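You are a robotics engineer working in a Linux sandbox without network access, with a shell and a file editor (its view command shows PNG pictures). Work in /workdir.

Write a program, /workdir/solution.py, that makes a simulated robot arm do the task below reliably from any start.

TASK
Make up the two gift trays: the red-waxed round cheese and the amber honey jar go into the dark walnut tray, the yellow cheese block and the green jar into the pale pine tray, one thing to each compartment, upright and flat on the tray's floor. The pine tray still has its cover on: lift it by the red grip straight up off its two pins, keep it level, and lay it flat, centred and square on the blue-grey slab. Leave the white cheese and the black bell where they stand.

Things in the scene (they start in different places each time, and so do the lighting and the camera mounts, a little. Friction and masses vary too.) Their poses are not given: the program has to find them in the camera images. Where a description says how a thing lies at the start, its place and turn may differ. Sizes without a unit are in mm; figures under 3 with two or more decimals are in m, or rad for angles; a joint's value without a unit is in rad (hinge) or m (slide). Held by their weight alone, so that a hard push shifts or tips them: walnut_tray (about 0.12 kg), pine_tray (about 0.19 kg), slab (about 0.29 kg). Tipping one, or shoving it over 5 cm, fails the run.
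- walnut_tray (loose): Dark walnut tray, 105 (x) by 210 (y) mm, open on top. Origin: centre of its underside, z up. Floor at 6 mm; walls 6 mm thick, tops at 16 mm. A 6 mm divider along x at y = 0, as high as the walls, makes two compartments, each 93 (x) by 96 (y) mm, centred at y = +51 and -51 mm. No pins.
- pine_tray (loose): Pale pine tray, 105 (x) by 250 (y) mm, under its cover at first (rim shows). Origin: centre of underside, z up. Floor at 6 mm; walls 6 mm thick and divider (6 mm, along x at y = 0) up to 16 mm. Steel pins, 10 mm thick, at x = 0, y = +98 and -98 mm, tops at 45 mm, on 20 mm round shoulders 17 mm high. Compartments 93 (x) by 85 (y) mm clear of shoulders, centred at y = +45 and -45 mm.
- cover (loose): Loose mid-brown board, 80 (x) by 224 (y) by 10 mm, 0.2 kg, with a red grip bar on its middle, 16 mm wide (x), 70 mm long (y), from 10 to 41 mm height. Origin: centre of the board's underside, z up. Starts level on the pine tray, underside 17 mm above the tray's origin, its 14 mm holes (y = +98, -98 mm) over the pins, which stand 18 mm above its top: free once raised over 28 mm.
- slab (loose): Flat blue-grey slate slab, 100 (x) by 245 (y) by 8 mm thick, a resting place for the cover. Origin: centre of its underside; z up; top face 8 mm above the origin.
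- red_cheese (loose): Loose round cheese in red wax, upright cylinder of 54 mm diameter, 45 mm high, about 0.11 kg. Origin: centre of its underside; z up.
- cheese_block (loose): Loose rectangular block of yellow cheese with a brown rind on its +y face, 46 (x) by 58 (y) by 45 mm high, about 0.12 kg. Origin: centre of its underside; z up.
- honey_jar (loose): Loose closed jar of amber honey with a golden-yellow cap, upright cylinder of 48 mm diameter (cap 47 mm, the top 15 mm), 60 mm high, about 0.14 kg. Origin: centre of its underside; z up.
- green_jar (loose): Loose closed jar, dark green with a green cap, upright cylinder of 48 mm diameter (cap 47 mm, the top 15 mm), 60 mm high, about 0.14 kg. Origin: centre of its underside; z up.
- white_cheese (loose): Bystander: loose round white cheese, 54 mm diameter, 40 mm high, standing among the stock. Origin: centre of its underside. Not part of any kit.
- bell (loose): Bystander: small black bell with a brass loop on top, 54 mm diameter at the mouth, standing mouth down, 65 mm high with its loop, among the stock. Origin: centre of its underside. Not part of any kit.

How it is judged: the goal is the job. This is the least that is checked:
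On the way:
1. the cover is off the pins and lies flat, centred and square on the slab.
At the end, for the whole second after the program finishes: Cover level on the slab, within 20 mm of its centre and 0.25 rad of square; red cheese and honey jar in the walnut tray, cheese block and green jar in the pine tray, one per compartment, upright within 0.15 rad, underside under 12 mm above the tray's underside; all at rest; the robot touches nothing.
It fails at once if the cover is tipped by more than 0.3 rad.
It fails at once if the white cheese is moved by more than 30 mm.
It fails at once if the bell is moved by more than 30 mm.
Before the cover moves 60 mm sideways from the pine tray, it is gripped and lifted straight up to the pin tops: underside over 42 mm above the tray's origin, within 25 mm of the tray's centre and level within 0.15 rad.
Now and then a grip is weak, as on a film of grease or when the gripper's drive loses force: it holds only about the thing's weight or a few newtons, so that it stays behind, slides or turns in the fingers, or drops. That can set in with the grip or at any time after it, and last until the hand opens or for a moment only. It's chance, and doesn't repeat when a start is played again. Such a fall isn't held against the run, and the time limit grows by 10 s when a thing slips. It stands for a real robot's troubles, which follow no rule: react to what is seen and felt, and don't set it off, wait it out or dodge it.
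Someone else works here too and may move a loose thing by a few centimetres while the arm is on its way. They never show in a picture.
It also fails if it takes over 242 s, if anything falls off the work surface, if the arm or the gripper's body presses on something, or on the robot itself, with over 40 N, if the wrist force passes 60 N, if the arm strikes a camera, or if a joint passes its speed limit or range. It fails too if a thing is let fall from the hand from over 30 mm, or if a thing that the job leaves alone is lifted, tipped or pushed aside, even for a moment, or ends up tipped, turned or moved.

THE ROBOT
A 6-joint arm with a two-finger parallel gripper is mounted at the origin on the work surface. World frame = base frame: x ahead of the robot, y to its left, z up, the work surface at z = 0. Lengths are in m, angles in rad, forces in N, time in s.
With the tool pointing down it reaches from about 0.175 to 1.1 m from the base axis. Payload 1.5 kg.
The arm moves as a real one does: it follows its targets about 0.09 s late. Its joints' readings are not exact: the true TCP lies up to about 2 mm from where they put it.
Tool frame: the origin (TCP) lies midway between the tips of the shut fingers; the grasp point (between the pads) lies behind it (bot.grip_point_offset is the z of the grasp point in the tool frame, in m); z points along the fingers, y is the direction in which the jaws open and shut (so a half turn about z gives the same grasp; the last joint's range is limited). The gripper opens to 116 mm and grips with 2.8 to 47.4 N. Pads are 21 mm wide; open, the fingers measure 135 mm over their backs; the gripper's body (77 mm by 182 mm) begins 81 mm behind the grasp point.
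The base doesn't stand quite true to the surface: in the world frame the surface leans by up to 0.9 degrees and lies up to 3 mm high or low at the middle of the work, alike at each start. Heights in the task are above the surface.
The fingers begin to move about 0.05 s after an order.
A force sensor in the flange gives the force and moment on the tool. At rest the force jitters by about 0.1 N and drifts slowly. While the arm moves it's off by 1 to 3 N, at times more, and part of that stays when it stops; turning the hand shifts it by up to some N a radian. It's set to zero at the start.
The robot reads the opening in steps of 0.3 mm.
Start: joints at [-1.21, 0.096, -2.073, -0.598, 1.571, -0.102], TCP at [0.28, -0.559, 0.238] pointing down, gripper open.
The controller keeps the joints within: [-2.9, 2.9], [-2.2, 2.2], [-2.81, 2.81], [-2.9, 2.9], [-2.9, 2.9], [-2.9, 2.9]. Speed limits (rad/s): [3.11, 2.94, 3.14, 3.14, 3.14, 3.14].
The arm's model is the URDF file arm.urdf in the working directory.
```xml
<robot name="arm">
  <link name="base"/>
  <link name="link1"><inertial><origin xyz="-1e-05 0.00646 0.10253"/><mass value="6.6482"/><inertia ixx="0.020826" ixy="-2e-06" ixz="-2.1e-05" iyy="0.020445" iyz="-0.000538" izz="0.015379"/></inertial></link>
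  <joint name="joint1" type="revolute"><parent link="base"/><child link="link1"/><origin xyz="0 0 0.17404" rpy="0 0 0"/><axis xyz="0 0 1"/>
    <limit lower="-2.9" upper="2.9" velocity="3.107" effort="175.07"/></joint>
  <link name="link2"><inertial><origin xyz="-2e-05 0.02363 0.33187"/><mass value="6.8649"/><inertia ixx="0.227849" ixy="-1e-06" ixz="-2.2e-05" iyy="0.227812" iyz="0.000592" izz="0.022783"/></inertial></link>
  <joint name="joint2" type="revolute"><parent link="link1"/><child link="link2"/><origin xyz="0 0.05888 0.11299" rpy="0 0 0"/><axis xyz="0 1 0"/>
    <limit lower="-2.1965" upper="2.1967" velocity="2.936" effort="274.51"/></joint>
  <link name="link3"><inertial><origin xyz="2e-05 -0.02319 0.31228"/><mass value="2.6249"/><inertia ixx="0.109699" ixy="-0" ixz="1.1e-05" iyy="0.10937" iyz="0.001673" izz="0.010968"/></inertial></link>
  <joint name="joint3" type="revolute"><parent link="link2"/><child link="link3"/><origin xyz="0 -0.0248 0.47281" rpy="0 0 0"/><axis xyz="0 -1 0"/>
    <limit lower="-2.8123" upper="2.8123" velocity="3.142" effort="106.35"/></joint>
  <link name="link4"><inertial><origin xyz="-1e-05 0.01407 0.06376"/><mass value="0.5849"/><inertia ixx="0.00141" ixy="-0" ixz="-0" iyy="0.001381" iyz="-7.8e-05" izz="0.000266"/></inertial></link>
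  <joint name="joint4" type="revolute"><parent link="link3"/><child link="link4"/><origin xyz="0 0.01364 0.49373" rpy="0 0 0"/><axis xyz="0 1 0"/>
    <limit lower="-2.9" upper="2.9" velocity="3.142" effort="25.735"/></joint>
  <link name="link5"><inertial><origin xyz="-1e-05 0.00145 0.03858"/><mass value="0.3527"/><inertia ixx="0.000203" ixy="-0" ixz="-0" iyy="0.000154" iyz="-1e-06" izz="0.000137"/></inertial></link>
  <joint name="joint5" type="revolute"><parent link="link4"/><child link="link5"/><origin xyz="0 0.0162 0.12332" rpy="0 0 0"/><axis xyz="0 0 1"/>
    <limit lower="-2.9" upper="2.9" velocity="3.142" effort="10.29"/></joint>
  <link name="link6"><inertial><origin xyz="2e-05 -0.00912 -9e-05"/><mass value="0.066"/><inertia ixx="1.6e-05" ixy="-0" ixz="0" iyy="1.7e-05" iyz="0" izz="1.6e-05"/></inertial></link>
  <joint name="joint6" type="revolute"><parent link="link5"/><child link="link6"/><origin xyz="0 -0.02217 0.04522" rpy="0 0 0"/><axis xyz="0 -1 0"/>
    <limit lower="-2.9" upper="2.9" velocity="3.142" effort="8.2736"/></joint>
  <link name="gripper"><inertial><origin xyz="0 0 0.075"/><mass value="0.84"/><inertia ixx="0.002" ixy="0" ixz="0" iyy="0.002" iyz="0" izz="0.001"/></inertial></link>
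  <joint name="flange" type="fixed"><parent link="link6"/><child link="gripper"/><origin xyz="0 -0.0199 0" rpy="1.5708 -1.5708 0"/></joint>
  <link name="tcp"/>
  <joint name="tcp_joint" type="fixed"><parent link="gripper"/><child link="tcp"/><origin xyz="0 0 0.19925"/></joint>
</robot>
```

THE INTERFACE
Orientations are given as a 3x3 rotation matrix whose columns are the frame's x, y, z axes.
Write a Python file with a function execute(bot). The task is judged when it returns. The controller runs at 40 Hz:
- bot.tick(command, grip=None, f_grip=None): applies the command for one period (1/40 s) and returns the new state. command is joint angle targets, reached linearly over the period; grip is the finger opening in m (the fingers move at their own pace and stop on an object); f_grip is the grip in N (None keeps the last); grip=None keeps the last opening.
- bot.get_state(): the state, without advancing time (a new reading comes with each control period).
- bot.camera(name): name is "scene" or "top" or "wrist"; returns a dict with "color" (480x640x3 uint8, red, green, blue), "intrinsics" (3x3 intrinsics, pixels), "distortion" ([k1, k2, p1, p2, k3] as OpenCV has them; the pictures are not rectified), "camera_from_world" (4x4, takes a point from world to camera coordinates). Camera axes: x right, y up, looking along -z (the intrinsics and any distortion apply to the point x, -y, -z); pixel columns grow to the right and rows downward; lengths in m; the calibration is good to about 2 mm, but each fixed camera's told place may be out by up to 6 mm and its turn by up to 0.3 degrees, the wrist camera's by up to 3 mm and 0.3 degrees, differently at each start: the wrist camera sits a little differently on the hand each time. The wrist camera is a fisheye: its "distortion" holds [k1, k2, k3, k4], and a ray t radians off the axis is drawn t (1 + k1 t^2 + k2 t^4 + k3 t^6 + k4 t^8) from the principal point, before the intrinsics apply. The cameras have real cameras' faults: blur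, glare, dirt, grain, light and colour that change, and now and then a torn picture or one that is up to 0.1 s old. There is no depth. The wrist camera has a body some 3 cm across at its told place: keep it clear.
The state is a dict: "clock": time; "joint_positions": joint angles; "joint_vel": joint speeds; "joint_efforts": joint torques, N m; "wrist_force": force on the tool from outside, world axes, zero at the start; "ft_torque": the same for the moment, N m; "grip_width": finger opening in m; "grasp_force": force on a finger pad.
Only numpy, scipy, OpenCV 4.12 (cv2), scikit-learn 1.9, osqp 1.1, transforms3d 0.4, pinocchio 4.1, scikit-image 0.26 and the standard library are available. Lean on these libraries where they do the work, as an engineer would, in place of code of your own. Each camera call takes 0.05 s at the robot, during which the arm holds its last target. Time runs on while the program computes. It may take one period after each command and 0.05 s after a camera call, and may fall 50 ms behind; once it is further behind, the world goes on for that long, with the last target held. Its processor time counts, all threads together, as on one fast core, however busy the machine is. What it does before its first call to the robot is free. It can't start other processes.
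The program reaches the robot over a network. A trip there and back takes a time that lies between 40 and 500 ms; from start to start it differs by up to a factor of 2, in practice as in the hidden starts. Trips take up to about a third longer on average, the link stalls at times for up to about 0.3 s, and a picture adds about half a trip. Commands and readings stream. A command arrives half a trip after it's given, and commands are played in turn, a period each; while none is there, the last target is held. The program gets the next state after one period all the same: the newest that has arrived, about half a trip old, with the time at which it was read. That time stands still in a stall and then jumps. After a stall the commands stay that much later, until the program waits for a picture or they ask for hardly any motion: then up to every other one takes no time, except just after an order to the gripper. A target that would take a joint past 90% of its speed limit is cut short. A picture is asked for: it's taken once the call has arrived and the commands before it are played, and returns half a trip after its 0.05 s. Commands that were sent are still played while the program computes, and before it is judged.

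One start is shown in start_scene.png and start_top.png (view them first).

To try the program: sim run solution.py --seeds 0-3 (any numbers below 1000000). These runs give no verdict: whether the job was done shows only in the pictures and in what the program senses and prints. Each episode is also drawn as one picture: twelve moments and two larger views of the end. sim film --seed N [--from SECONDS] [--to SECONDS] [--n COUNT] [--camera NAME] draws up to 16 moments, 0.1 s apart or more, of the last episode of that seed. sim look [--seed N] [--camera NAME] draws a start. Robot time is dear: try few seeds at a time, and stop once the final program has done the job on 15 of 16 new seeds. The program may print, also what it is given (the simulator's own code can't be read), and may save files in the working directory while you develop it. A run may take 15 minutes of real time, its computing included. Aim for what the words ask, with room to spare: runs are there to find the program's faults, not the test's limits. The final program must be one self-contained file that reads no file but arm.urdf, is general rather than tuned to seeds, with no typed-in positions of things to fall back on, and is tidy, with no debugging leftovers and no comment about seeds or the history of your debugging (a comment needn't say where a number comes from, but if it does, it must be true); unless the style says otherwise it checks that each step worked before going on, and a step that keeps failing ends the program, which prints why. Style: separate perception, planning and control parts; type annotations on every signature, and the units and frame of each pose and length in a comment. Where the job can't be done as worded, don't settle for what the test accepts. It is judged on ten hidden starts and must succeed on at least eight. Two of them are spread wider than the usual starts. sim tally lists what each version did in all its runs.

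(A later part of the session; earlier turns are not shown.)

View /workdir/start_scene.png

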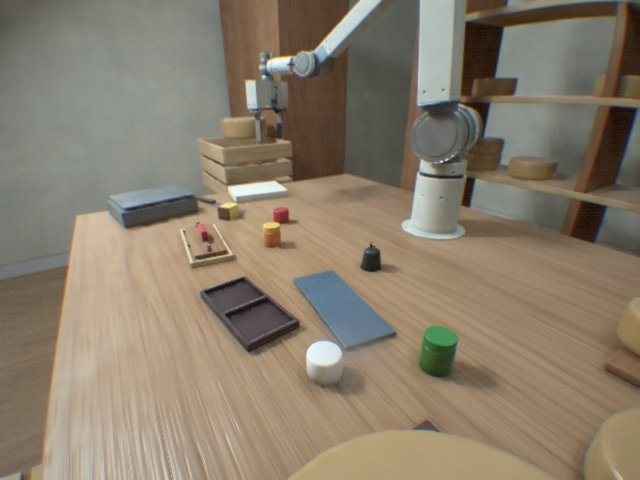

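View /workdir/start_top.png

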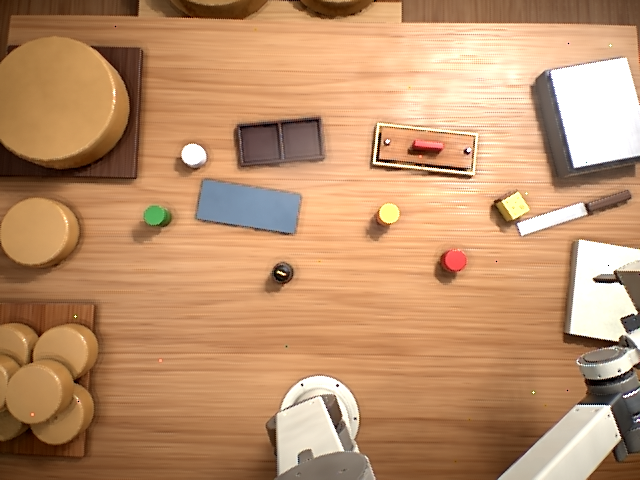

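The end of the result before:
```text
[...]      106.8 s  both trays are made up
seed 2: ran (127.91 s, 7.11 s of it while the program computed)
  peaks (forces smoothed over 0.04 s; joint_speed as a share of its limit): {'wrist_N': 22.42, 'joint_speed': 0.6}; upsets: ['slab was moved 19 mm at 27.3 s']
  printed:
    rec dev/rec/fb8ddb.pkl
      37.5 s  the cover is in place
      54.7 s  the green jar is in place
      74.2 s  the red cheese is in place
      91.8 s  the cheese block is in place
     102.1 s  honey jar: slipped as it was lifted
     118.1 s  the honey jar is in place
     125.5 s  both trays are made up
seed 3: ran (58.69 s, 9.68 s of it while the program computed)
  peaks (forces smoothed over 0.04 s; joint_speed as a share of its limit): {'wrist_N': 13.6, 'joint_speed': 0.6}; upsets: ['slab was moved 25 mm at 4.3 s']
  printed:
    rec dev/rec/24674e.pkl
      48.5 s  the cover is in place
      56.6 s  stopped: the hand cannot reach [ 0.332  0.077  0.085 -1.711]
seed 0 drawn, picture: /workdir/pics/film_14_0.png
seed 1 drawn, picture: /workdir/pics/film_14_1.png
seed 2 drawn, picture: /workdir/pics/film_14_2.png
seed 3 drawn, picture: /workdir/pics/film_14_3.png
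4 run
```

```bash
cd /workdir && for h in e839b9 24b284 fb8ddb; do grep -E "check|touch|##|pick" dev/rec/$h.log; echo; done; sed -n '/view 6 /,/view 8 /p' dev/rec/e839b9.log; grep -E "check|touch|##|pick|view" dev/rec/24674e.log; python3 dev/show.py e839b9 6 7
```

View /tmp/m.png

View /workdir/pics/film_14_2.png

```text
  17.7 pick cover open 42 clr 40.0
  22.1 check slide 7.9 swing 0.041 F 28.0 shift [ 1.6  0.4 -0. ]
  26.3 touch False at [569.  -6.] contact-nominal 10.5 end -5.0 F 1.1
  27.1 ## cover: slipped as it was lifted
  28.1 pick cover open 42 clr 40.0
  33.2 check slide 5.0 swing 0.030 F 28.0 shift [ 1.6  0.4 -0. ]
  37.2 touch False at [569.  -6.] contact-nominal 12.2 end -5.0 F 0.5
  37.9 ## cover: slipped as it was lifted
  38.9 pick cover open 42 clr 40.0
  43.7 check slide 5.0 swing 0.041 F 28.0 shift [ 1.6  0.4 -0. ]
  47.9 touch False at [569.  -7.] contact-nominal 12.4 end -5.0 F 1.0
  48.6 ## cover: slipped as it was lifted
  49.6 pick cover open 42 clr 40.0
  54.4 check slide 5.1 swing 0.032 F 28.0 shift [ 1.6  0.4 -0. ]
  58.7 touch False at [569.  -8.] contact-nominal 11.8 end -5.0 F 0.6
  59.5 ## cover: slipped as it was lifted
  60.4 pick cover open 42 clr 40.0
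  65.2 check slide 3.2 swing 0.034 F 28.0 shift [ 1.6  0.4 -0. ]
  69.8 check slide 0.0 swing 0.007 F 28.0 shift [ 1.6  0.4 -0. ]
  72.4 check slide 0.2 swing 0.014 F 28.0 shift [ 1.6  0.4 -0. ]
  76.3 touch True at [ 596. -347.] contact-nominal -0.9 end -5.1 F 3.4
  78.0 ## the cover is in place
  80.5 pick cheese block open 84 clr 51.7
  85.5 check slide 0.0 swing 0.000 F 28.0 shift [ 1.6  0.4 -0. ]
  89.3 check slide 0.0 swing 0.000 F 28.0 shift [ 1.6  0.4 -0. ]
  93.7 touch True at [570. -53.] contact-nominal -0.5 end -5.0 F 6.7
  95.4 ## the cheese block is in place
  97.8 pick red cheese open 80 clr 26.5
 102.7 check slide 1.2 swing 0.000 F 28.0 shift [ 1.6  0.4 -0. ]
 107.8 check slide 1.1 swing 0.000 F 28.0 shift [ 1.6  0.4 -0. ]
 112.3 touch True at [628. 349.] contact-nominal -2.1 end -5.0 F 6.6
 114.0 ## the red cheese is in place
 116.7 pick green jar open 74 clr 36.1
 121.5 check slide 0.0 swing 0.000 F 28.0 shift [ 1.6  0.4 -0. ]
 124.2 check slide 0.0 swing 0.000 F 28.0 shift [ 1.6  0.4 -0. ]
 128.0 touch True at [564.  37.] contact-nominal -0.5 end -5.0 F 4.7
 129.7 ## the green jar is in place
 132.2 pick honey jar open 74 clr 33.1
 137.2 check slide 0.0 swing 0.000 F 28.0 shift [ 1.6  0.4 -0. ]
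 141.8 check slide 0.0 swing 0.000 F 28.0 shift [ 1.6  0.4 -0. ]
 145.8 touch True at [613. 248.] contact-nominal -0.7 end -5.0 F 5.2
 147.5 ## the honey jar is in place
 154.6 ## both trays are made up

  17.2 pick cover open 42 clr 40.0
  21.4 check slide 1.7 swing 0.011 F 28.0 shift [1.4 2.9 0. ]
  27.0 check slide 0.0 swing 0.006 F 28.0 shift [1.4 2.9 0. ]
  29.4 check slide 0.0 swing 0.016 F 28.0 shift [1.4 2.9 0. ]
  32.8 touch True at [ 622. -330.] contact-nominal -0.2 end -4.0 F 3.6
  34.4 ## the cover is in place
  36.6 pick red cheese open 80 clr 28.1
  41.2 check slide 0.0 swing 0.000 F 28.0 shift [1.4 2.9 0. ]
  46.5 check slide 0.0 swing 0.000 F 28.0 shift [1.4 2.9 0. ]
  50.5 touch True at [663.  76.] contact-nominal -0.4 end -4.5 F 3.8
  52.0 ## the red cheese is in place
  54.3 pick cheese block open 72 clr 66.5
  58.8 check slide 2.8 swing 0.000 F 28.0 shift [1.4 2.9 0. ]
  62.3 check slide 3.9 swing 0.000 F 28.0 shift [1.4 2.9 0. ]
  65.4 touch True at [507. 193.] contact-nominal 4.3 end -0.0 F 3.8
  66.9 ## the cheese block is in place
  69.3 pick green jar open 74 clr 85.4
  73.6 check slide 0.2 swing 0.000 F 28.0 shift [1.4 2.9 0. ]
  76.5 check slide 0.0 swing 0.000 F 28.0 shift [1.4 2.9 0. ]
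  80.0 touch True at [509. 282.] contact-nominal -0.6 end -4.3 F 5.7
  81.6 ## the green jar is in place
  85.0 pick honey jar open 74 clr 132.7
  89.3 check slide 0.0 swing 0.000 F 28.0 shift [1.4 2.9 0. ]
  94.1 check slide 0.0 swing 0.000 F 28.0 shift [1.4 2.9 0. ]
  97.6 touch True at [676. -24.] contact-nominal -0.8 end -4.3 F 5.1
  99.2 ## the honey jar is in place
 106.3 ## both trays are made up

  18.7 pick cover open 42 clr 40.0
  23.5 check slide 0.8 swing 0.008 F 28.0 shift [1.9 0.1 0. ]
  27.8 check slide 0.5 swing 0.003 F 28.0 shift [1.9 0.1 0. ]
  30.4 check slide 1.5 swing 0.000 F 28.0 shift [1.9 0.1 0. ]
  35.0 touch True at [595. 226.] contact-nominal -2.5 end -5.2 F 8.0
  36.8 ## the cover is in place
  39.1 pick green jar open 74 clr 32.0
  44.2 check slide 0.0 swing 0.000 F 28.0 shift [1.9 0.1 0. ]
  47.7 check slide 0.0 swing 0.000 F 28.0 shift [1.9 0.1 0. ]
  52.1 touch True at [629. -25.] contact-nominal -0.4 end -5.0 F 5.4
  53.9 ## the green jar is in place
  56.4 pick red cheese open 80 clr 78.0
  61.5 check slide 0.0 swing 0.000 F 28.0 shift [1.9 0.1 0. ]
  67.0 check slide 0.0 swing 0.000 F 28.0 shift [1.9 0.1 0. ]
  71.7 touch True at [ 536. -450.] contact-nominal -0.4 end -5.0 F 5.7
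  73.4 ## the red cheese is in place
  76.0 pick cheese block open 72 clr 58.9
  81.3 check slide 0.1 swing 0.000 F 28.0 shift [1.9 0.1 0. ]
  85.0 check slide 0.4 swing 0.000 F 28.0 shift [1.9 0.1 0. ]
  89.3 touch True at [ 616. -114.] contact-nominal -1.1 end -5.0 F 8.0
  91.0 ## the cheese block is in place
  93.4 pick honey jar open 74 clr 64.9
  98.3 check slide 19.0 swing 0.000 F 11.4 shift [1.9 0.1 0. ]
 101.4 touch True at [ 444. -158.] contact-nominal -0.4 end -5.2 F 14.4
 102.1 ## honey jar: slipped as it was lifted
 103.1 pick honey jar open 74 clr 64.3
 108.1 check slide 0.1 swing 0.000 F 28.0 shift [1.9 0.1 0. ]
 111.2 check slide 0.0 swing 0.000 F 28.0 shift [1.9 0.1 0. ]
 115.5 touch True at [ 549. -349.] contact-nominal -0.2 end -5.0 F 7.0
 117.3 ## the honey jar is in place
 124.7 ## both trays are made up

  20.8 view 6 at [568.  -6.  36.] yaw 1.64 w 16.0
         cover         0.60 seen 0.54  568.0   -7.1   23.5  0.07  0.00  0.00
  22.1 view 7 at [569.  -6.  54.] yaw 1.64 w 16.0
         cover         0.56 seen 0.52  568.4   -6.8   35.3  0.07  0.03  0.00
         cover         0.56 seen 0.55  568.4   -6.7   34.5  0.07  0.04  0.00
         cover         0.45 seen 0.58  568.3   -5.5   25.2  0.07  0.14  0.01
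  22.1 check slide 7.9 swing 0.041 F 28.0 shift [ 1.6  0.4 -0. ]
  26.3 touch False at [569.  -6.] contact-nominal 10.5 end -5.0 F 1.1
  27.1 ## cover: slipped as it was lifted
  28.1 view 8 at [569.  -7. 101.] yaw 1.64 w 41.9
   1.5 view 0 at [ 428. -310.  250.] yaw 0.00 w 116.1
   5.2 view 1 at [427.   1. 249.] yaw 0.00 w 116.1
   8.4 view 2 at [428. 309. 250.] yaw -0.00 w 116.1
  11.3 view 3 at [330. 373. 250.] yaw 0.00 w 116.1
  14.5 view 4 at [330. 123. 250.] yaw -0.00 w 116.1
  17.5 view 5 at [ 330. -123.  250.] yaw 0.00 w 116.1
  20.7 view 6 at [ 330. -373.  250.] yaw -0.00 w 116.1
  25.2 view 7 at [613. 171. 100.] yaw 1.46 w 116.1
  29.2 view 8 at [613. 171. 100.] yaw -1.68 w 116.1
  30.2 view 9 at [613. 171. 100.] yaw -1.67 w 49.6
  30.2 pick cover open 42 clr 40.0
  33.0 view 10 at [612. 170.  36.] yaw -1.68 w 16.0
  34.5 view 11 at [612. 170.  55.] yaw -1.68 w 16.0
  34.5 check slide 0.5 swing 0.007 F 28.0 shift [-0.   0.9 -0. ]
  39.7 view 12 at [ 598. -283.   85.] yaw -1.57 w 16.0
  39.7 check slide 2.4 swing 0.015 F 28.0 shift [-0.   0.9 -0. ]
  42.2 view 13 at [ 459. -263.   67.] yaw -1.57 w 16.0
  42.2 check slide 3.0 swing 0.046 F 28.0 shift [-0.   0.9 -0. ]
  46.4 touch True at [ 461. -264.] contact-nominal -4.0 end -5.1 F 4.5
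  48.0 view 14 at [ 461. -263.  100.] yaw -1.57 w 41.9
  48.0 ## the cover is in place
  50.1 view 15 at [ 525. -108.  100.] yaw -1.72 w 76.1
  50.1 pick cheese block open 84 clr 20.1
  53.9 view 16 at [ 526. -108.   20.] yaw -1.73 w 57.9
  55.4 view 17 at [ 526. -108.   39.] yaw -1.73 w 57.9
  55.4 check slide 0.0 swing 0.000 F 28.0 shift [-0.   0.9 -0. ]
  56.6 ## stopped: the hand cannot reach [ 0.332  0.077  0.085 -1.711]
```

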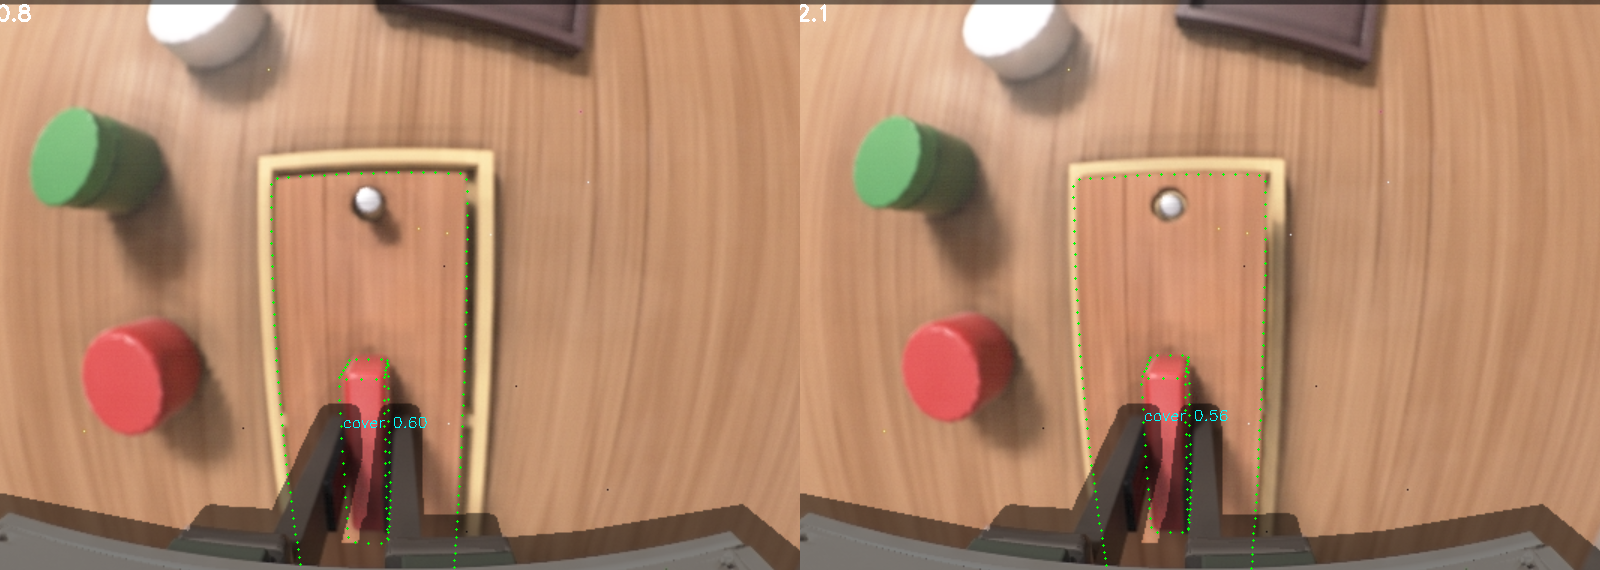

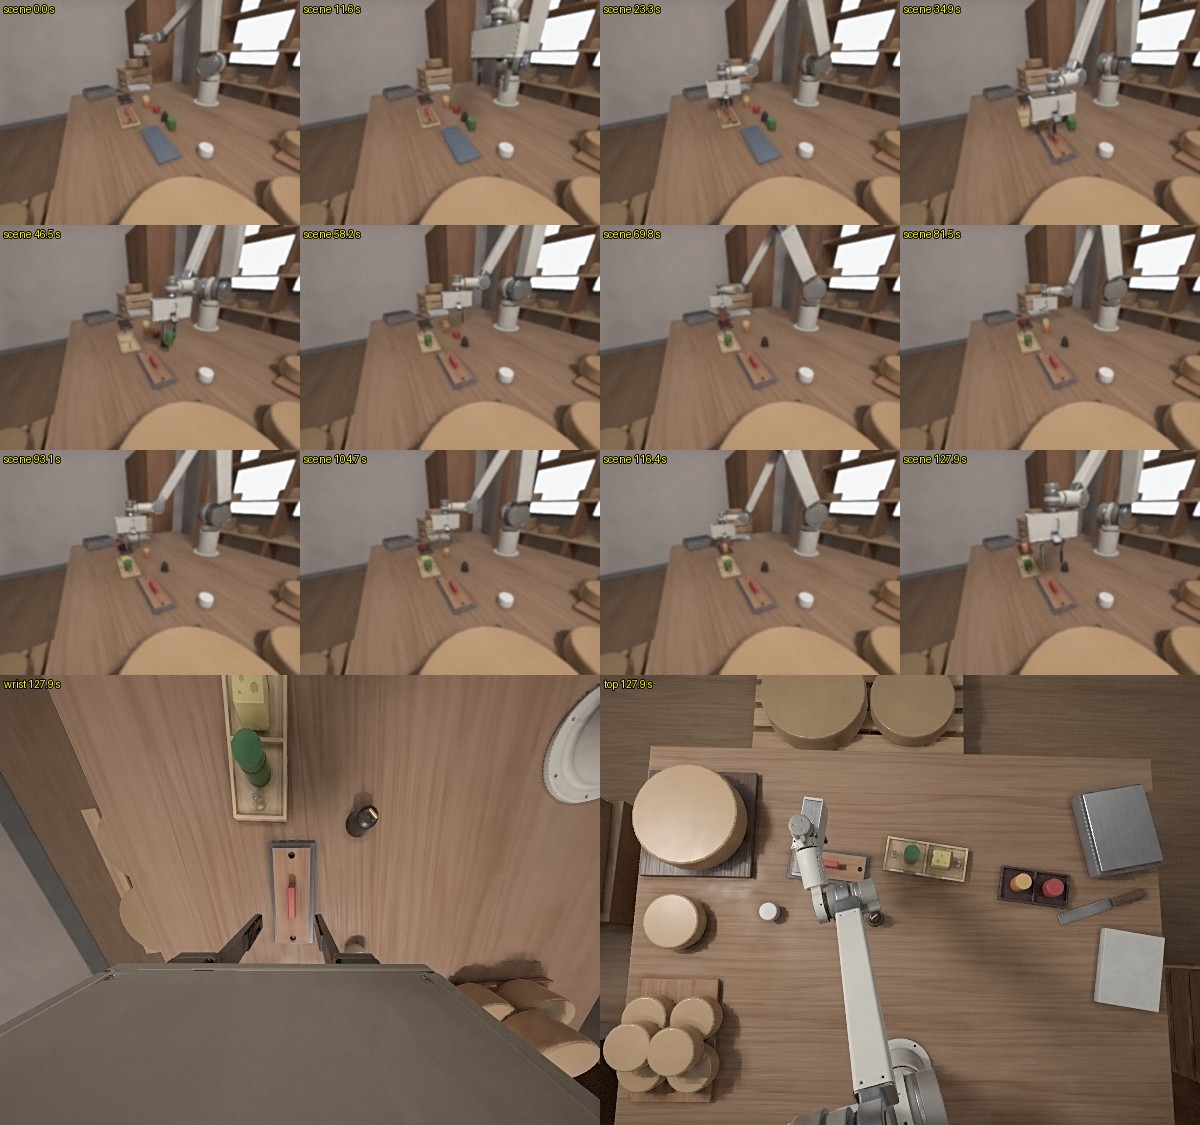

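```bash
cd /workdir && python3 -c "
import pickle,numpy as np
np.set_printoptions(precision=4,suppress=True,linewidth=200)
T=np.array(pickle.load(open('dev/rec/fb8ddb.pkl','rb'))['ticks'])
print(T[(T[:,0]>95.5)&(T[:,0]<98.5)][::3,:6]);print(T[(T[:,0]>87.5)&(T[:,0]<90)][::2,:6])
F=np.linalg.norm(T[:,3:6],axis=1);print(T[F>12][:,:6])"; sed -n '1,/view 7/p' dev/rec/24674e.log | awk '/view/ || $(NF-8)>0.4'; python3 dev/show.py 24674e 0 1 2 4
```

View /tmp/m.png

```text
[[95.5167  0.0739  0.     -0.1305 -0.4539  0.0581]
 [95.5833  0.0739  0.     -0.3654  0.0178 -0.388 ]
 [95.6417  0.0739  0.     -0.4781 -0.2751 -0.0223]
 [95.7333  0.0739  0.     -1.2509 -1.5337 -0.2017]
 [95.8     0.0739  0.     -0.521  -0.8021 -0.4408]
 [95.8833  0.0739  0.     -1.3834 -0.9455  0.5476]
 [95.9583  0.0739  0.     -0.5403 -0.7903  0.396 ]
 [96.0333  0.0711  0.     -0.8127 -0.702   0.4663]
 [96.1083  0.0628  0.     -0.7924 -0.7983  0.4226]
 [96.1583  0.0567  0.     -0.7263 -0.7428  0.3745]
 [96.2583  0.0474 28.0012 -0.2075 -0.9431  0.7339]
 [96.3333  0.0474 28.0001 -0.7492 -1.1348  0.5168]
 [96.4083  0.0474 27.9993 -0.8172 -1.1697  0.5573]
 [96.4917  0.0474 28.0018 -0.7909 -1.2397  0.6554]
 [96.5583  0.0474 28.0011 -0.7448 -1.1477  0.5437]
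 [96.6333  0.0474 28.0008 -0.8674 -1.1753  0.319 ]
 [97.45    0.0474 11.3976 -1.2529 -0.602  -0.611 ]
 [97.5333  0.0474 11.3978 -1.186  -0.8468 -0.6957]
 [97.6     0.0474 11.3977 -1.2161 -0.6137 -0.6682]
 [97.675   0.0474 11.3977 -1.3809 -0.6147 -0.5482]
 [97.7417  0.0474 11.3982 -1.5901 -0.7371 -0.5678]
 [97.825   0.0474 11.3973 -1.2461 -0.7312 -0.7096]
 [97.8667  0.0474 11.3979 -1.2726 -0.8925 -0.6023]
 [97.9167  0.0474 11.3979 -1.2607 -0.7434 -0.6584]
 [98.0333  0.0474 11.3978 -1.2331 -0.6399 -0.5544]
 [98.0667  0.0474 11.3978 -1.1386 -0.5303 -1.5354]
 [98.175   0.0474 11.3975 -0.6881 -1.1793 -1.4516]
 [98.275   0.0471 11.3965 -0.5464 -0.7536 -0.81  ]
 [98.35    0.0468 11.4056 -0.5787 -0.6027 -1.2079]]
[[87.5583  0.0459  7.9929 -0.88   -0.8542 -0.5921]
 [87.5917  0.0459  7.9928 -1.0983 -1.1089 -0.9779]
 [87.6417  0.0459  7.9926 -0.9481 -1.428  -1.295 ]
 [87.7083  0.0459  7.9929 -0.8906 -1.0171 -0.9863]
 [87.7417  0.0459  7.9929 -0.7067 -0.5254 -0.9347]
 [87.775   0.0459  7.9927 -0.521  -0.4483 -1.2874]
 [87.8667  0.0459  7.9927 -0.362  -0.2789 -0.9043]
 [87.9083  0.0459  7.9928 -0.4226 -0.4661 -0.5455]
 [87.9083  0.0459  7.9928 -0.4226 -0.4661 -0.5455]
 [87.9583  0.0459  7.993  -0.2569 -0.2705 -0.3764]
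 [88.0667  0.0459  7.993   0.1143 -0.465  -0.3202]
 [88.1167  0.0459  7.9927 -0.0288 -0.5182 -0.4974]
 [88.1667  0.0459  7.9928 -0.2023 -0.3785 -0.4145]
 [88.2167  0.0459  7.9927 -0.0485 -0.5352 -0.357 ]
 [88.25    0.0459  7.9924 -0.25   -0.6801 -0.5421]
 [88.2583  0.0459  7.9928 -0.3158 -0.5944 -0.7125]
 [88.3083  0.0459  7.9928 -0.2603 -0.3796 -0.4788]
 [88.3917  0.0459  7.9926 -0.3404 -0.6991 -0.4381]
 [88.45    0.0459  7.9926 -0.2406 -0.4677 -0.6142]
 [88.5     0.0459  7.9927 -0.2907 -0.5269 -0.3715]
 [88.5417  0.0459  7.9929 -0.0858 -0.5643 -0.5037]
 [88.6     0.0459  7.9926 -0.3688 -0.8242 -0.6633]
 [88.65    0.0459  7.9928 -0.5448 -0.6018 -0.1639]
 [88.7167  0.0459  7.9925 -0.3174 -0.1069 -0.3123]
 [88.775   0.0459  7.9928 -0.3083 -0.3498 -0.1383]
 [88.825   0.0459  7.9928 -0.4345 -0.3737 -0.6145]
 [88.8583  0.0459  7.9927 -0.4778 -0.6286 -0.6336]
 [88.9083  0.0459  7.9929 -0.6284 -1.029  -0.6895]
 [88.95    0.0459  7.9928 -0.6873 -0.7281 -0.7878]
 [89.      0.0459  7.9926 -0.8286 -0.7139 -0.5322]
 [89.0583  0.0459  7.9924 -0.8733 -0.2998 -0.3666]
 [89.1167  0.0459  7.9926 -0.7483 -0.3206 -0.3566]
 [89.1667  0.0459  7.9928 -0.8458 -0.5077 -0.3666]
 [89.2083  0.0459  7.9928 -0.9316 -0.0844 -0.7457]
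 [89.25    0.0459  7.9929 -0.7175 -0.1934 -0.6875]
 [89.2917  0.0459  8.0014 -2.517   0.3927  8.0122]
 [89.3667  0.0459  8.0127 -2.33    0.5859  9.4225]
 [89.4167  0.0459  8.0081 -2.7236  0.3263 12.2786]
 [89.4417  0.0459  8.015  -2.7961  0.4963 13.3721]
 [89.4917  0.0459  8.0136 -3.1447  0.4881 15.02  ]
 [89.5667  0.0462  8.0283 -3.4678 -0.1556 15.2511]
 [89.5833  0.0462  8.0183 -3.3183 -0.0565 15.5883]
 [89.6167  0.0462  8.0106 -2.8054 -0.209  15.2108]
 [89.7083  0.0462  8.0072 -2.0519 -0.5415 14.7195]
 [89.775   0.0459 28.0046 -3.837   0.0078 17.9187]
 [89.825   0.0468  0.     -0.6243 -0.6999  1.0776]
 [89.85    0.0487  0.     -0.6488 -0.9417  0.5231]
 [89.9     0.0539  0.     -0.9252 -0.8611 -0.3974]
 [89.9583  0.0594  0.     -0.8343 -0.9842  0.2134]]
[[ 35.1      0.016    8.0183  -3.1735  -1.5525  11.5254]
 [ 35.125    0.016    8.0169  -3.8801  -1.5514  13.2217]
 [ 35.1667   0.016    8.015   -4.5672  -1.6445  15.6539]
 [ 35.1917   0.016    8.0119  -4.0951  -1.3144  15.3579]
 [ 35.2167   0.016    8.0167  -4.1122  -1.6259  15.8857]
 [ 35.2167   0.016    8.0167  -4.1122  -1.6259  15.8857]
 [ 35.2417   0.016    8.0073  -3.7998  -1.6876  15.4323]
 [ 35.2667   0.016    8.0077  -3.7414  -1.6024  15.4795]
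 [ 35.2917   0.016    8.0157  -4.047   -1.5465  15.3892]
 [ 35.325    0.016    8.0159  -3.8898  -1.5646  15.3248]
 [ 35.35     0.016    8.0158  -3.9354  -1.7592  15.2363]
 [ 35.375    0.016    8.0159  -3.9264  -1.5374  15.5318]
 [ 35.4167   0.016    8.0158  -4.0787  -1.599   15.4311]
 [ 35.4417   0.016    8.0161  -3.9065  -1.6916  15.5819]
 [ 35.4667   0.016   28.0559  -3.6612  -1.6268  16.1522]
 [ 35.475    0.016   28.02    -4.2411  -1.7927  16.0172]
 [ 35.5      0.016   28.0189  -4.0505  -1.606   16.6687]
 [ 52.2583   0.0474   8.0283  -2.1725   0.0468  12.2554]
 [ 52.275    0.0474   8.0309  -2.0213  -0.1828  12.3246]
 [ 52.2917   0.0474   8.0334  -2.3291  -0.0413  13.1526]
 [ 52.3167   0.0474   8.0367  -2.7911  -0.4727  14.6125]
 [ 52.3417   0.0474   8.0395  -2.684   -0.4415  15.3935]
 [ 52.3833   0.0474   8.0425  -2.4413  -0.3133  14.9598]
 [ 52.4083   0.0474   8.0412  -2.1567  -0.3165  14.6169]
 [ 52.4333   0.0474   8.0405  -1.734   -0.7263  14.3977]
 [ 52.4417   0.0474   8.042   -1.8234  -0.2918  14.5957]
 [ 52.4667   0.0474   8.0417  -1.8224  -0.5814  14.7517]
 [ 52.4917   0.0474   8.042   -1.7565  -0.7018  14.9008]
 [ 52.5167   0.0474   8.0414  -1.5083  -0.6477  14.8959]
 [ 52.5583   0.0474   8.0407  -1.2747  -0.5077  14.7607]
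 [ 52.5833   0.0474   8.0414  -0.9715  -0.6211  14.8551]
 [ 52.6083   0.0471  28.063   -3.4778  -0.329   20.518 ]
 [ 52.6333   0.0471  28.0644  -3.4197  -0.1467  19.5178]
 [ 71.825    0.053    8.1225  -1.9572   1.2121  11.8854]
 [ 71.8583   0.053    8.1398  -2.352    1.3518  13.9329]
 [ 71.8833   0.053    8.1537  -2.9619   1.7625  15.6302]
 [ 71.9083   0.053    8.1326  -2.4117   1.2685  14.877 ]
 [ 71.9333   0.053    8.1408  -2.8925   1.5759  15.1693]
 [ 71.95     0.053    8.1578  -3.2858   1.5375  16.4735]
 [ 71.975    0.053    8.1544  -2.7189   0.9125  15.47  ]
 [ 72.       0.053    8.1583  -3.4412   1.0561  16.4371]
 [ 72.0333   0.053    8.1533  -3.0524   0.6667  16.3895]
 [ 72.0583   0.053    8.1565  -2.7905   0.3223  16.4775]
 [ 72.0833   0.053    8.1505  -2.474   -0.4337  15.4945]
 [ 72.1      0.053    8.1408  -2.4615   0.0526  16.0713]
 [ 72.1      0.053    8.1408  -2.4615   0.0526  16.0713]
 [ 72.125    0.0527  28.198   -3.5987   1.5462  20.0435]
 [ 72.15     0.0527  28.1851  -3.3238   1.6216  19.3108]
 [ 89.4167   0.0459   8.0081  -2.7236   0.3263  12.2786]
 [ 89.4167   0.0459   8.0081  -2.7236   0.3263  12.2786]
 [ 89.4417   0.0459   8.015   -2.7961   0.4963  13.3721]
 [ 89.4667   0.0459   8.0143  -3.2339   0.4152  14.8674]
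 [ 89.4917   0.0459   8.0136  -3.1447   0.4881  15.02  ]
 [ 89.5417   0.0462   8.0298  -3.4074   0.0453  15.3195]
 [ 89.5667   0.0462   8.0283  -3.4678  -0.1556  15.2511]
 [ 89.5833   0.0462   8.0183  -3.3183  -0.0565  15.5883]
 [ 89.5833   0.0462   8.0183  -3.3183  -0.0565  15.5883]
 [ 89.5917   0.0462   8.0122  -3.1787  -0.3182  15.1485]
 [ 89.6167   0.0462   8.0106  -2.8054  -0.209   15.2108]
 [ 89.6417   0.0462   8.0095  -2.8151  -0.2244  14.8811]
 [ 89.7083   0.0462   8.0072  -2.0519  -0.5415  14.7195]
 [ 89.7333   0.0462   8.0071  -2.2445  -0.378   15.3282]
 [ 89.775    0.0459  28.0046  -3.837    0.0078  17.9187]
 [ 89.8      0.0459  28.0033  -3.6422  -0.1359  17.4948]
 [101.375    0.0468   8.0018  -1.3305  -0.8455  15.3124]
 [101.3833   0.0468   7.9993  -0.6182  -1.0526  15.7944]
 [101.3833   0.0468   7.9993  -0.6182  -1.0526  15.7944]
 [101.3917   0.0468   8.       0.0446  -1.2895  15.2397]
 [101.4167   0.0468   8.0027   1.1628  -1.6751  15.7047]
 [101.4417   0.0468   8.003    0.5519  -1.2529  15.2881]
 [101.5083   0.0468   8.002    0.6001  -1.286   15.2267]
 [101.5333   0.0468   8.0007   0.5412  -1.2353  14.985 ]
 [101.575    0.0468   8.0039   1.1957  -1.0882  15.0871]
 [101.6      0.0468   8.0053   0.9406  -1.2798  15.5328]
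 [101.625    0.0468   8.0022   0.9884  -0.9435  15.5604]
 [101.6417   0.0468   8.0041   0.7882  -1.0381  15.5243]
 [101.6667   0.0468   8.044    0.7787  -0.884   15.857 ]
 [101.6917   0.0468   8.1493   0.4685  -1.0399  16.0368]
 [101.725    0.0468   8.4709  -0.0711  -0.778   17.0455]
 [101.75     0.0468   8.8433  -0.3073  -0.6703  18.3897]
 [101.775    0.0468   8.3569   0.5106  -1.3977  15.6412]
 [101.8      0.0468   7.9968   1.7002  -1.8369  14.9341]
 [101.8167   0.0468   7.999    2.134   -1.7754  15.0528]
 [101.8417   0.0465  28.1516  -1.0562  -0.2097  22.5688]
 [101.8667   0.0465  28.0029  -4.3231   1.1656  26.1237]
 [101.8917   0.0468  13.1275  -2.6949   0.7273  22.0594]
 [115.8      0.0474   8.0614  -3.1213   0.7195  15.2124]
 [115.825    0.0474   8.0442  -2.7052   0.3642  15.1554]
 [115.85     0.0474   8.0504  -2.7675   0.4376  14.5732]
 [115.8833   0.0474   8.0516  -3.0261   0.3073  14.9402]
 [115.9083   0.0474   8.0513  -3.1448   0.1139  14.9275]
 [115.9417   0.0474   8.05    -2.9265  -0.249   14.6098]
 [115.9667   0.0474   8.0498  -2.666   -0.3586  14.7904]
 [115.9917   0.0474   8.0495  -2.6247  -0.1981  14.777 ]
 [116.0167   0.0474   8.0577  -3.1289  -0.1206  15.6051]
 [116.0333   0.0474   8.0551  -3.1637   0.201   15.7006]
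 [116.0583   0.0471  28.1379  -3.1341  -0.0165  16.8785]
 [116.0833   0.0471  28.0525  -2.9065   0.1623  16.741 ]
 [116.1      0.0471  28.0507  -2.7857   0.1463  16.5786]]
   1.5 view 0 at [ 428. -310.  250.] yaw 0.00 w 116.1
         walnut tray   0.55 seen 1.00  649.9 -117.9    0.0  0.03  0.00  0.00
         walnut tray   0.42 seen 1.00  473.0 -303.0    0.0  0.01  0.00  0.00
         slab          0.82 seen 1.00  472.8 -283.5    0.0  0.00  0.00  0.00
         slab          0.48 seen 1.00  472.9 -303.3    0.0 -0.00  0.00  0.00
         cheese block  0.60 seen 1.00  524.9 -106.4    0.0  1.40  0.00  0.00
         white cheese  0.70 seen 1.00  332.4 -271.3    0.0  0.00  0.00  0.00
   5.2 view 1 at [427.   1. 249.] yaw 0.00 w 116.1
         walnut tray   0.67 seen 1.00  650.4 -119.8    0.0  0.03  0.00  0.00
         pine tray     0.60 seen 1.00  610.9  172.2    0.0 -0.10  0.00  0.00
         slab          0.81 seen 1.00  460.4 -264.2    0.0  0.00  0.00  0.00
         cover         0.58 seen 1.00  610.7  171.2   17.0 -0.12  0.00  0.00
         honey jar     0.41 seen 1.00  434.0  107.9    0.0  0.00  0.00  0.00
         honey jar     0.41 seen 1.00  526.4 -107.8    0.0  0.00  0.00  0.00
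         cheese block  0.59 seen 1.00  525.1 -108.6    0.0  1.41  0.00  0.00
         green jar     0.78 seen 1.00  434.0  107.9    0.0  0.00  0.00  0.00
         white cheese  0.69 seen 1.00  332.9 -274.4    0.0  0.00  0.00  0.00
         bell          0.58 seen 1.00  468.2   35.7    0.0  0.00  0.00  0.00
   8.4 view 2 at [428. 309. 250.] yaw -0.00 w 116.1
         pine tray     0.65 seen 1.00  612.2  170.5    0.0 -0.10  0.00  0.00
         pine tray     0.41 seen 1.00  614.3  189.3    0.0 -0.10  0.00  0.00
         slab          0.41 seen 1.00  617.6  168.1    0.0 -0.10  0.00  0.00
         cover         0.70 seen 1.00  612.6  170.9   17.0 -0.11  0.00  0.00
         honey jar     0.74 seen 1.00  363.5  399.6    0.0  0.00  0.00  0.00
         honey jar     0.41 seen 1.00  435.0  105.3    0.0  0.00  0.00  0.00
         green jar     0.78 seen 1.00  435.0  105.3    0.0  0.00  0.00  0.00
         bell          0.54 seen 1.00  468.6   34.4    0.0  0.00  0.00  0.00
  11.3 view 3 at [330. 373. 250.] yaw 0.00 w 116.1
         pine tray     0.58 seen 0.99  613.5  169.9    0.0 -0.10  0.00  0.00
         cover         0.67 seen 0.99  612.8  171.9   17.0 -0.10  0.00  0.00
         honey jar     0.76 seen 1.00  364.5  399.0    0.0  0.00  0.00  0.00
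         honey jar     0.41 seen 1.00  436.0  104.8    0.0  0.00  0.00  0.00
         green jar     0.79 seen 1.00  436.1  104.7    0.0  0.00  0.00  0.00
  14.5 view 4 at [330. 123. 250.] yaw -0.00 w 116.1
         walnut tray   0.65 seen 0.89  651.0 -120.0    0.0  0.02  0.00  0.00
         pine tray     0.60 seen 1.00  611.7  171.3    0.0 -0.10  0.00  0.00
         cover         0.68 seen 1.00  611.1  170.5   17.0 -0.11  0.00  0.00
         honey jar     0.44 seen 1.00  435.3  106.3    0.0  0.00  0.00  0.00
         green jar     0.86 seen 1.00  435.3  106.4    0.0  0.00  0.00  0.00
         bell          0.56 seen 1.00  468.7   35.1    0.0  0.00  0.00  0.00
  17.5 view 5 at [ 330. -123.  250.] yaw 0.00 w 116.1
         walnut tray   0.44 seen 1.00  458.3 -276.9    0.0  0.01  0.00  0.00
         walnut tray   0.46 seen 1.00  458.4 -242.5    0.0  0.00  0.00  0.00
         slab          0.82 seen 1.00  460.0 -262.3    0.0  0.00  0.00  0.00
         slab          0.52 seen 1.00  459.9 -281.6    0.0 -0.00  0.00  0.00
         honey jar     0.41 seen 1.00  434.4  108.9    0.0  0.00  0.00  0.00
         cheese block  0.62 seen 1.00  525.1 -107.7    0.0  1.42  0.00  0.00
         green jar     0.79 seen 1.00  434.6  109.0    0.0  0.00  0.00  0.00
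         white cheese  0.74 seen 1.00  333.2 -273.3    0.0  0.00  0.00  0.00
         bell          0.56 seen 1.00  467.6   36.8    0.0  0.00  0.00  0.00
  20.7 view 6 at [ 330. -373.  250.] yaw -0.00 w 116.1
         walnut tray   0.64 seen 0.96  648.0 -120.5    0.0  0.02  0.00  0.00
         walnut tray   0.49 seen 1.00  458.5 -282.2    0.0  0.00  0.00  0.00
         slab          0.81 seen 1.00  460.2 -261.5    0.0  0.00  0.00  0.00
         slab          0.53 seen 1.00  460.3 -282.0    0.0  0.00  0.00  0.00
         red cheese    0.80 seen 1.00  342.8 -425.7    0.0  0.00  0.00  0.00
         white cheese  0.73 seen 1.00  333.1 -271.0    0.0  0.00  0.00  0.00
         white cheese  0.42 seen 1.00  342.3 -425.8    0.0  0.00  0.00  0.00
  25.2 view 7 at [613. 171. 100.] yaw 1.46 w 116.1
```

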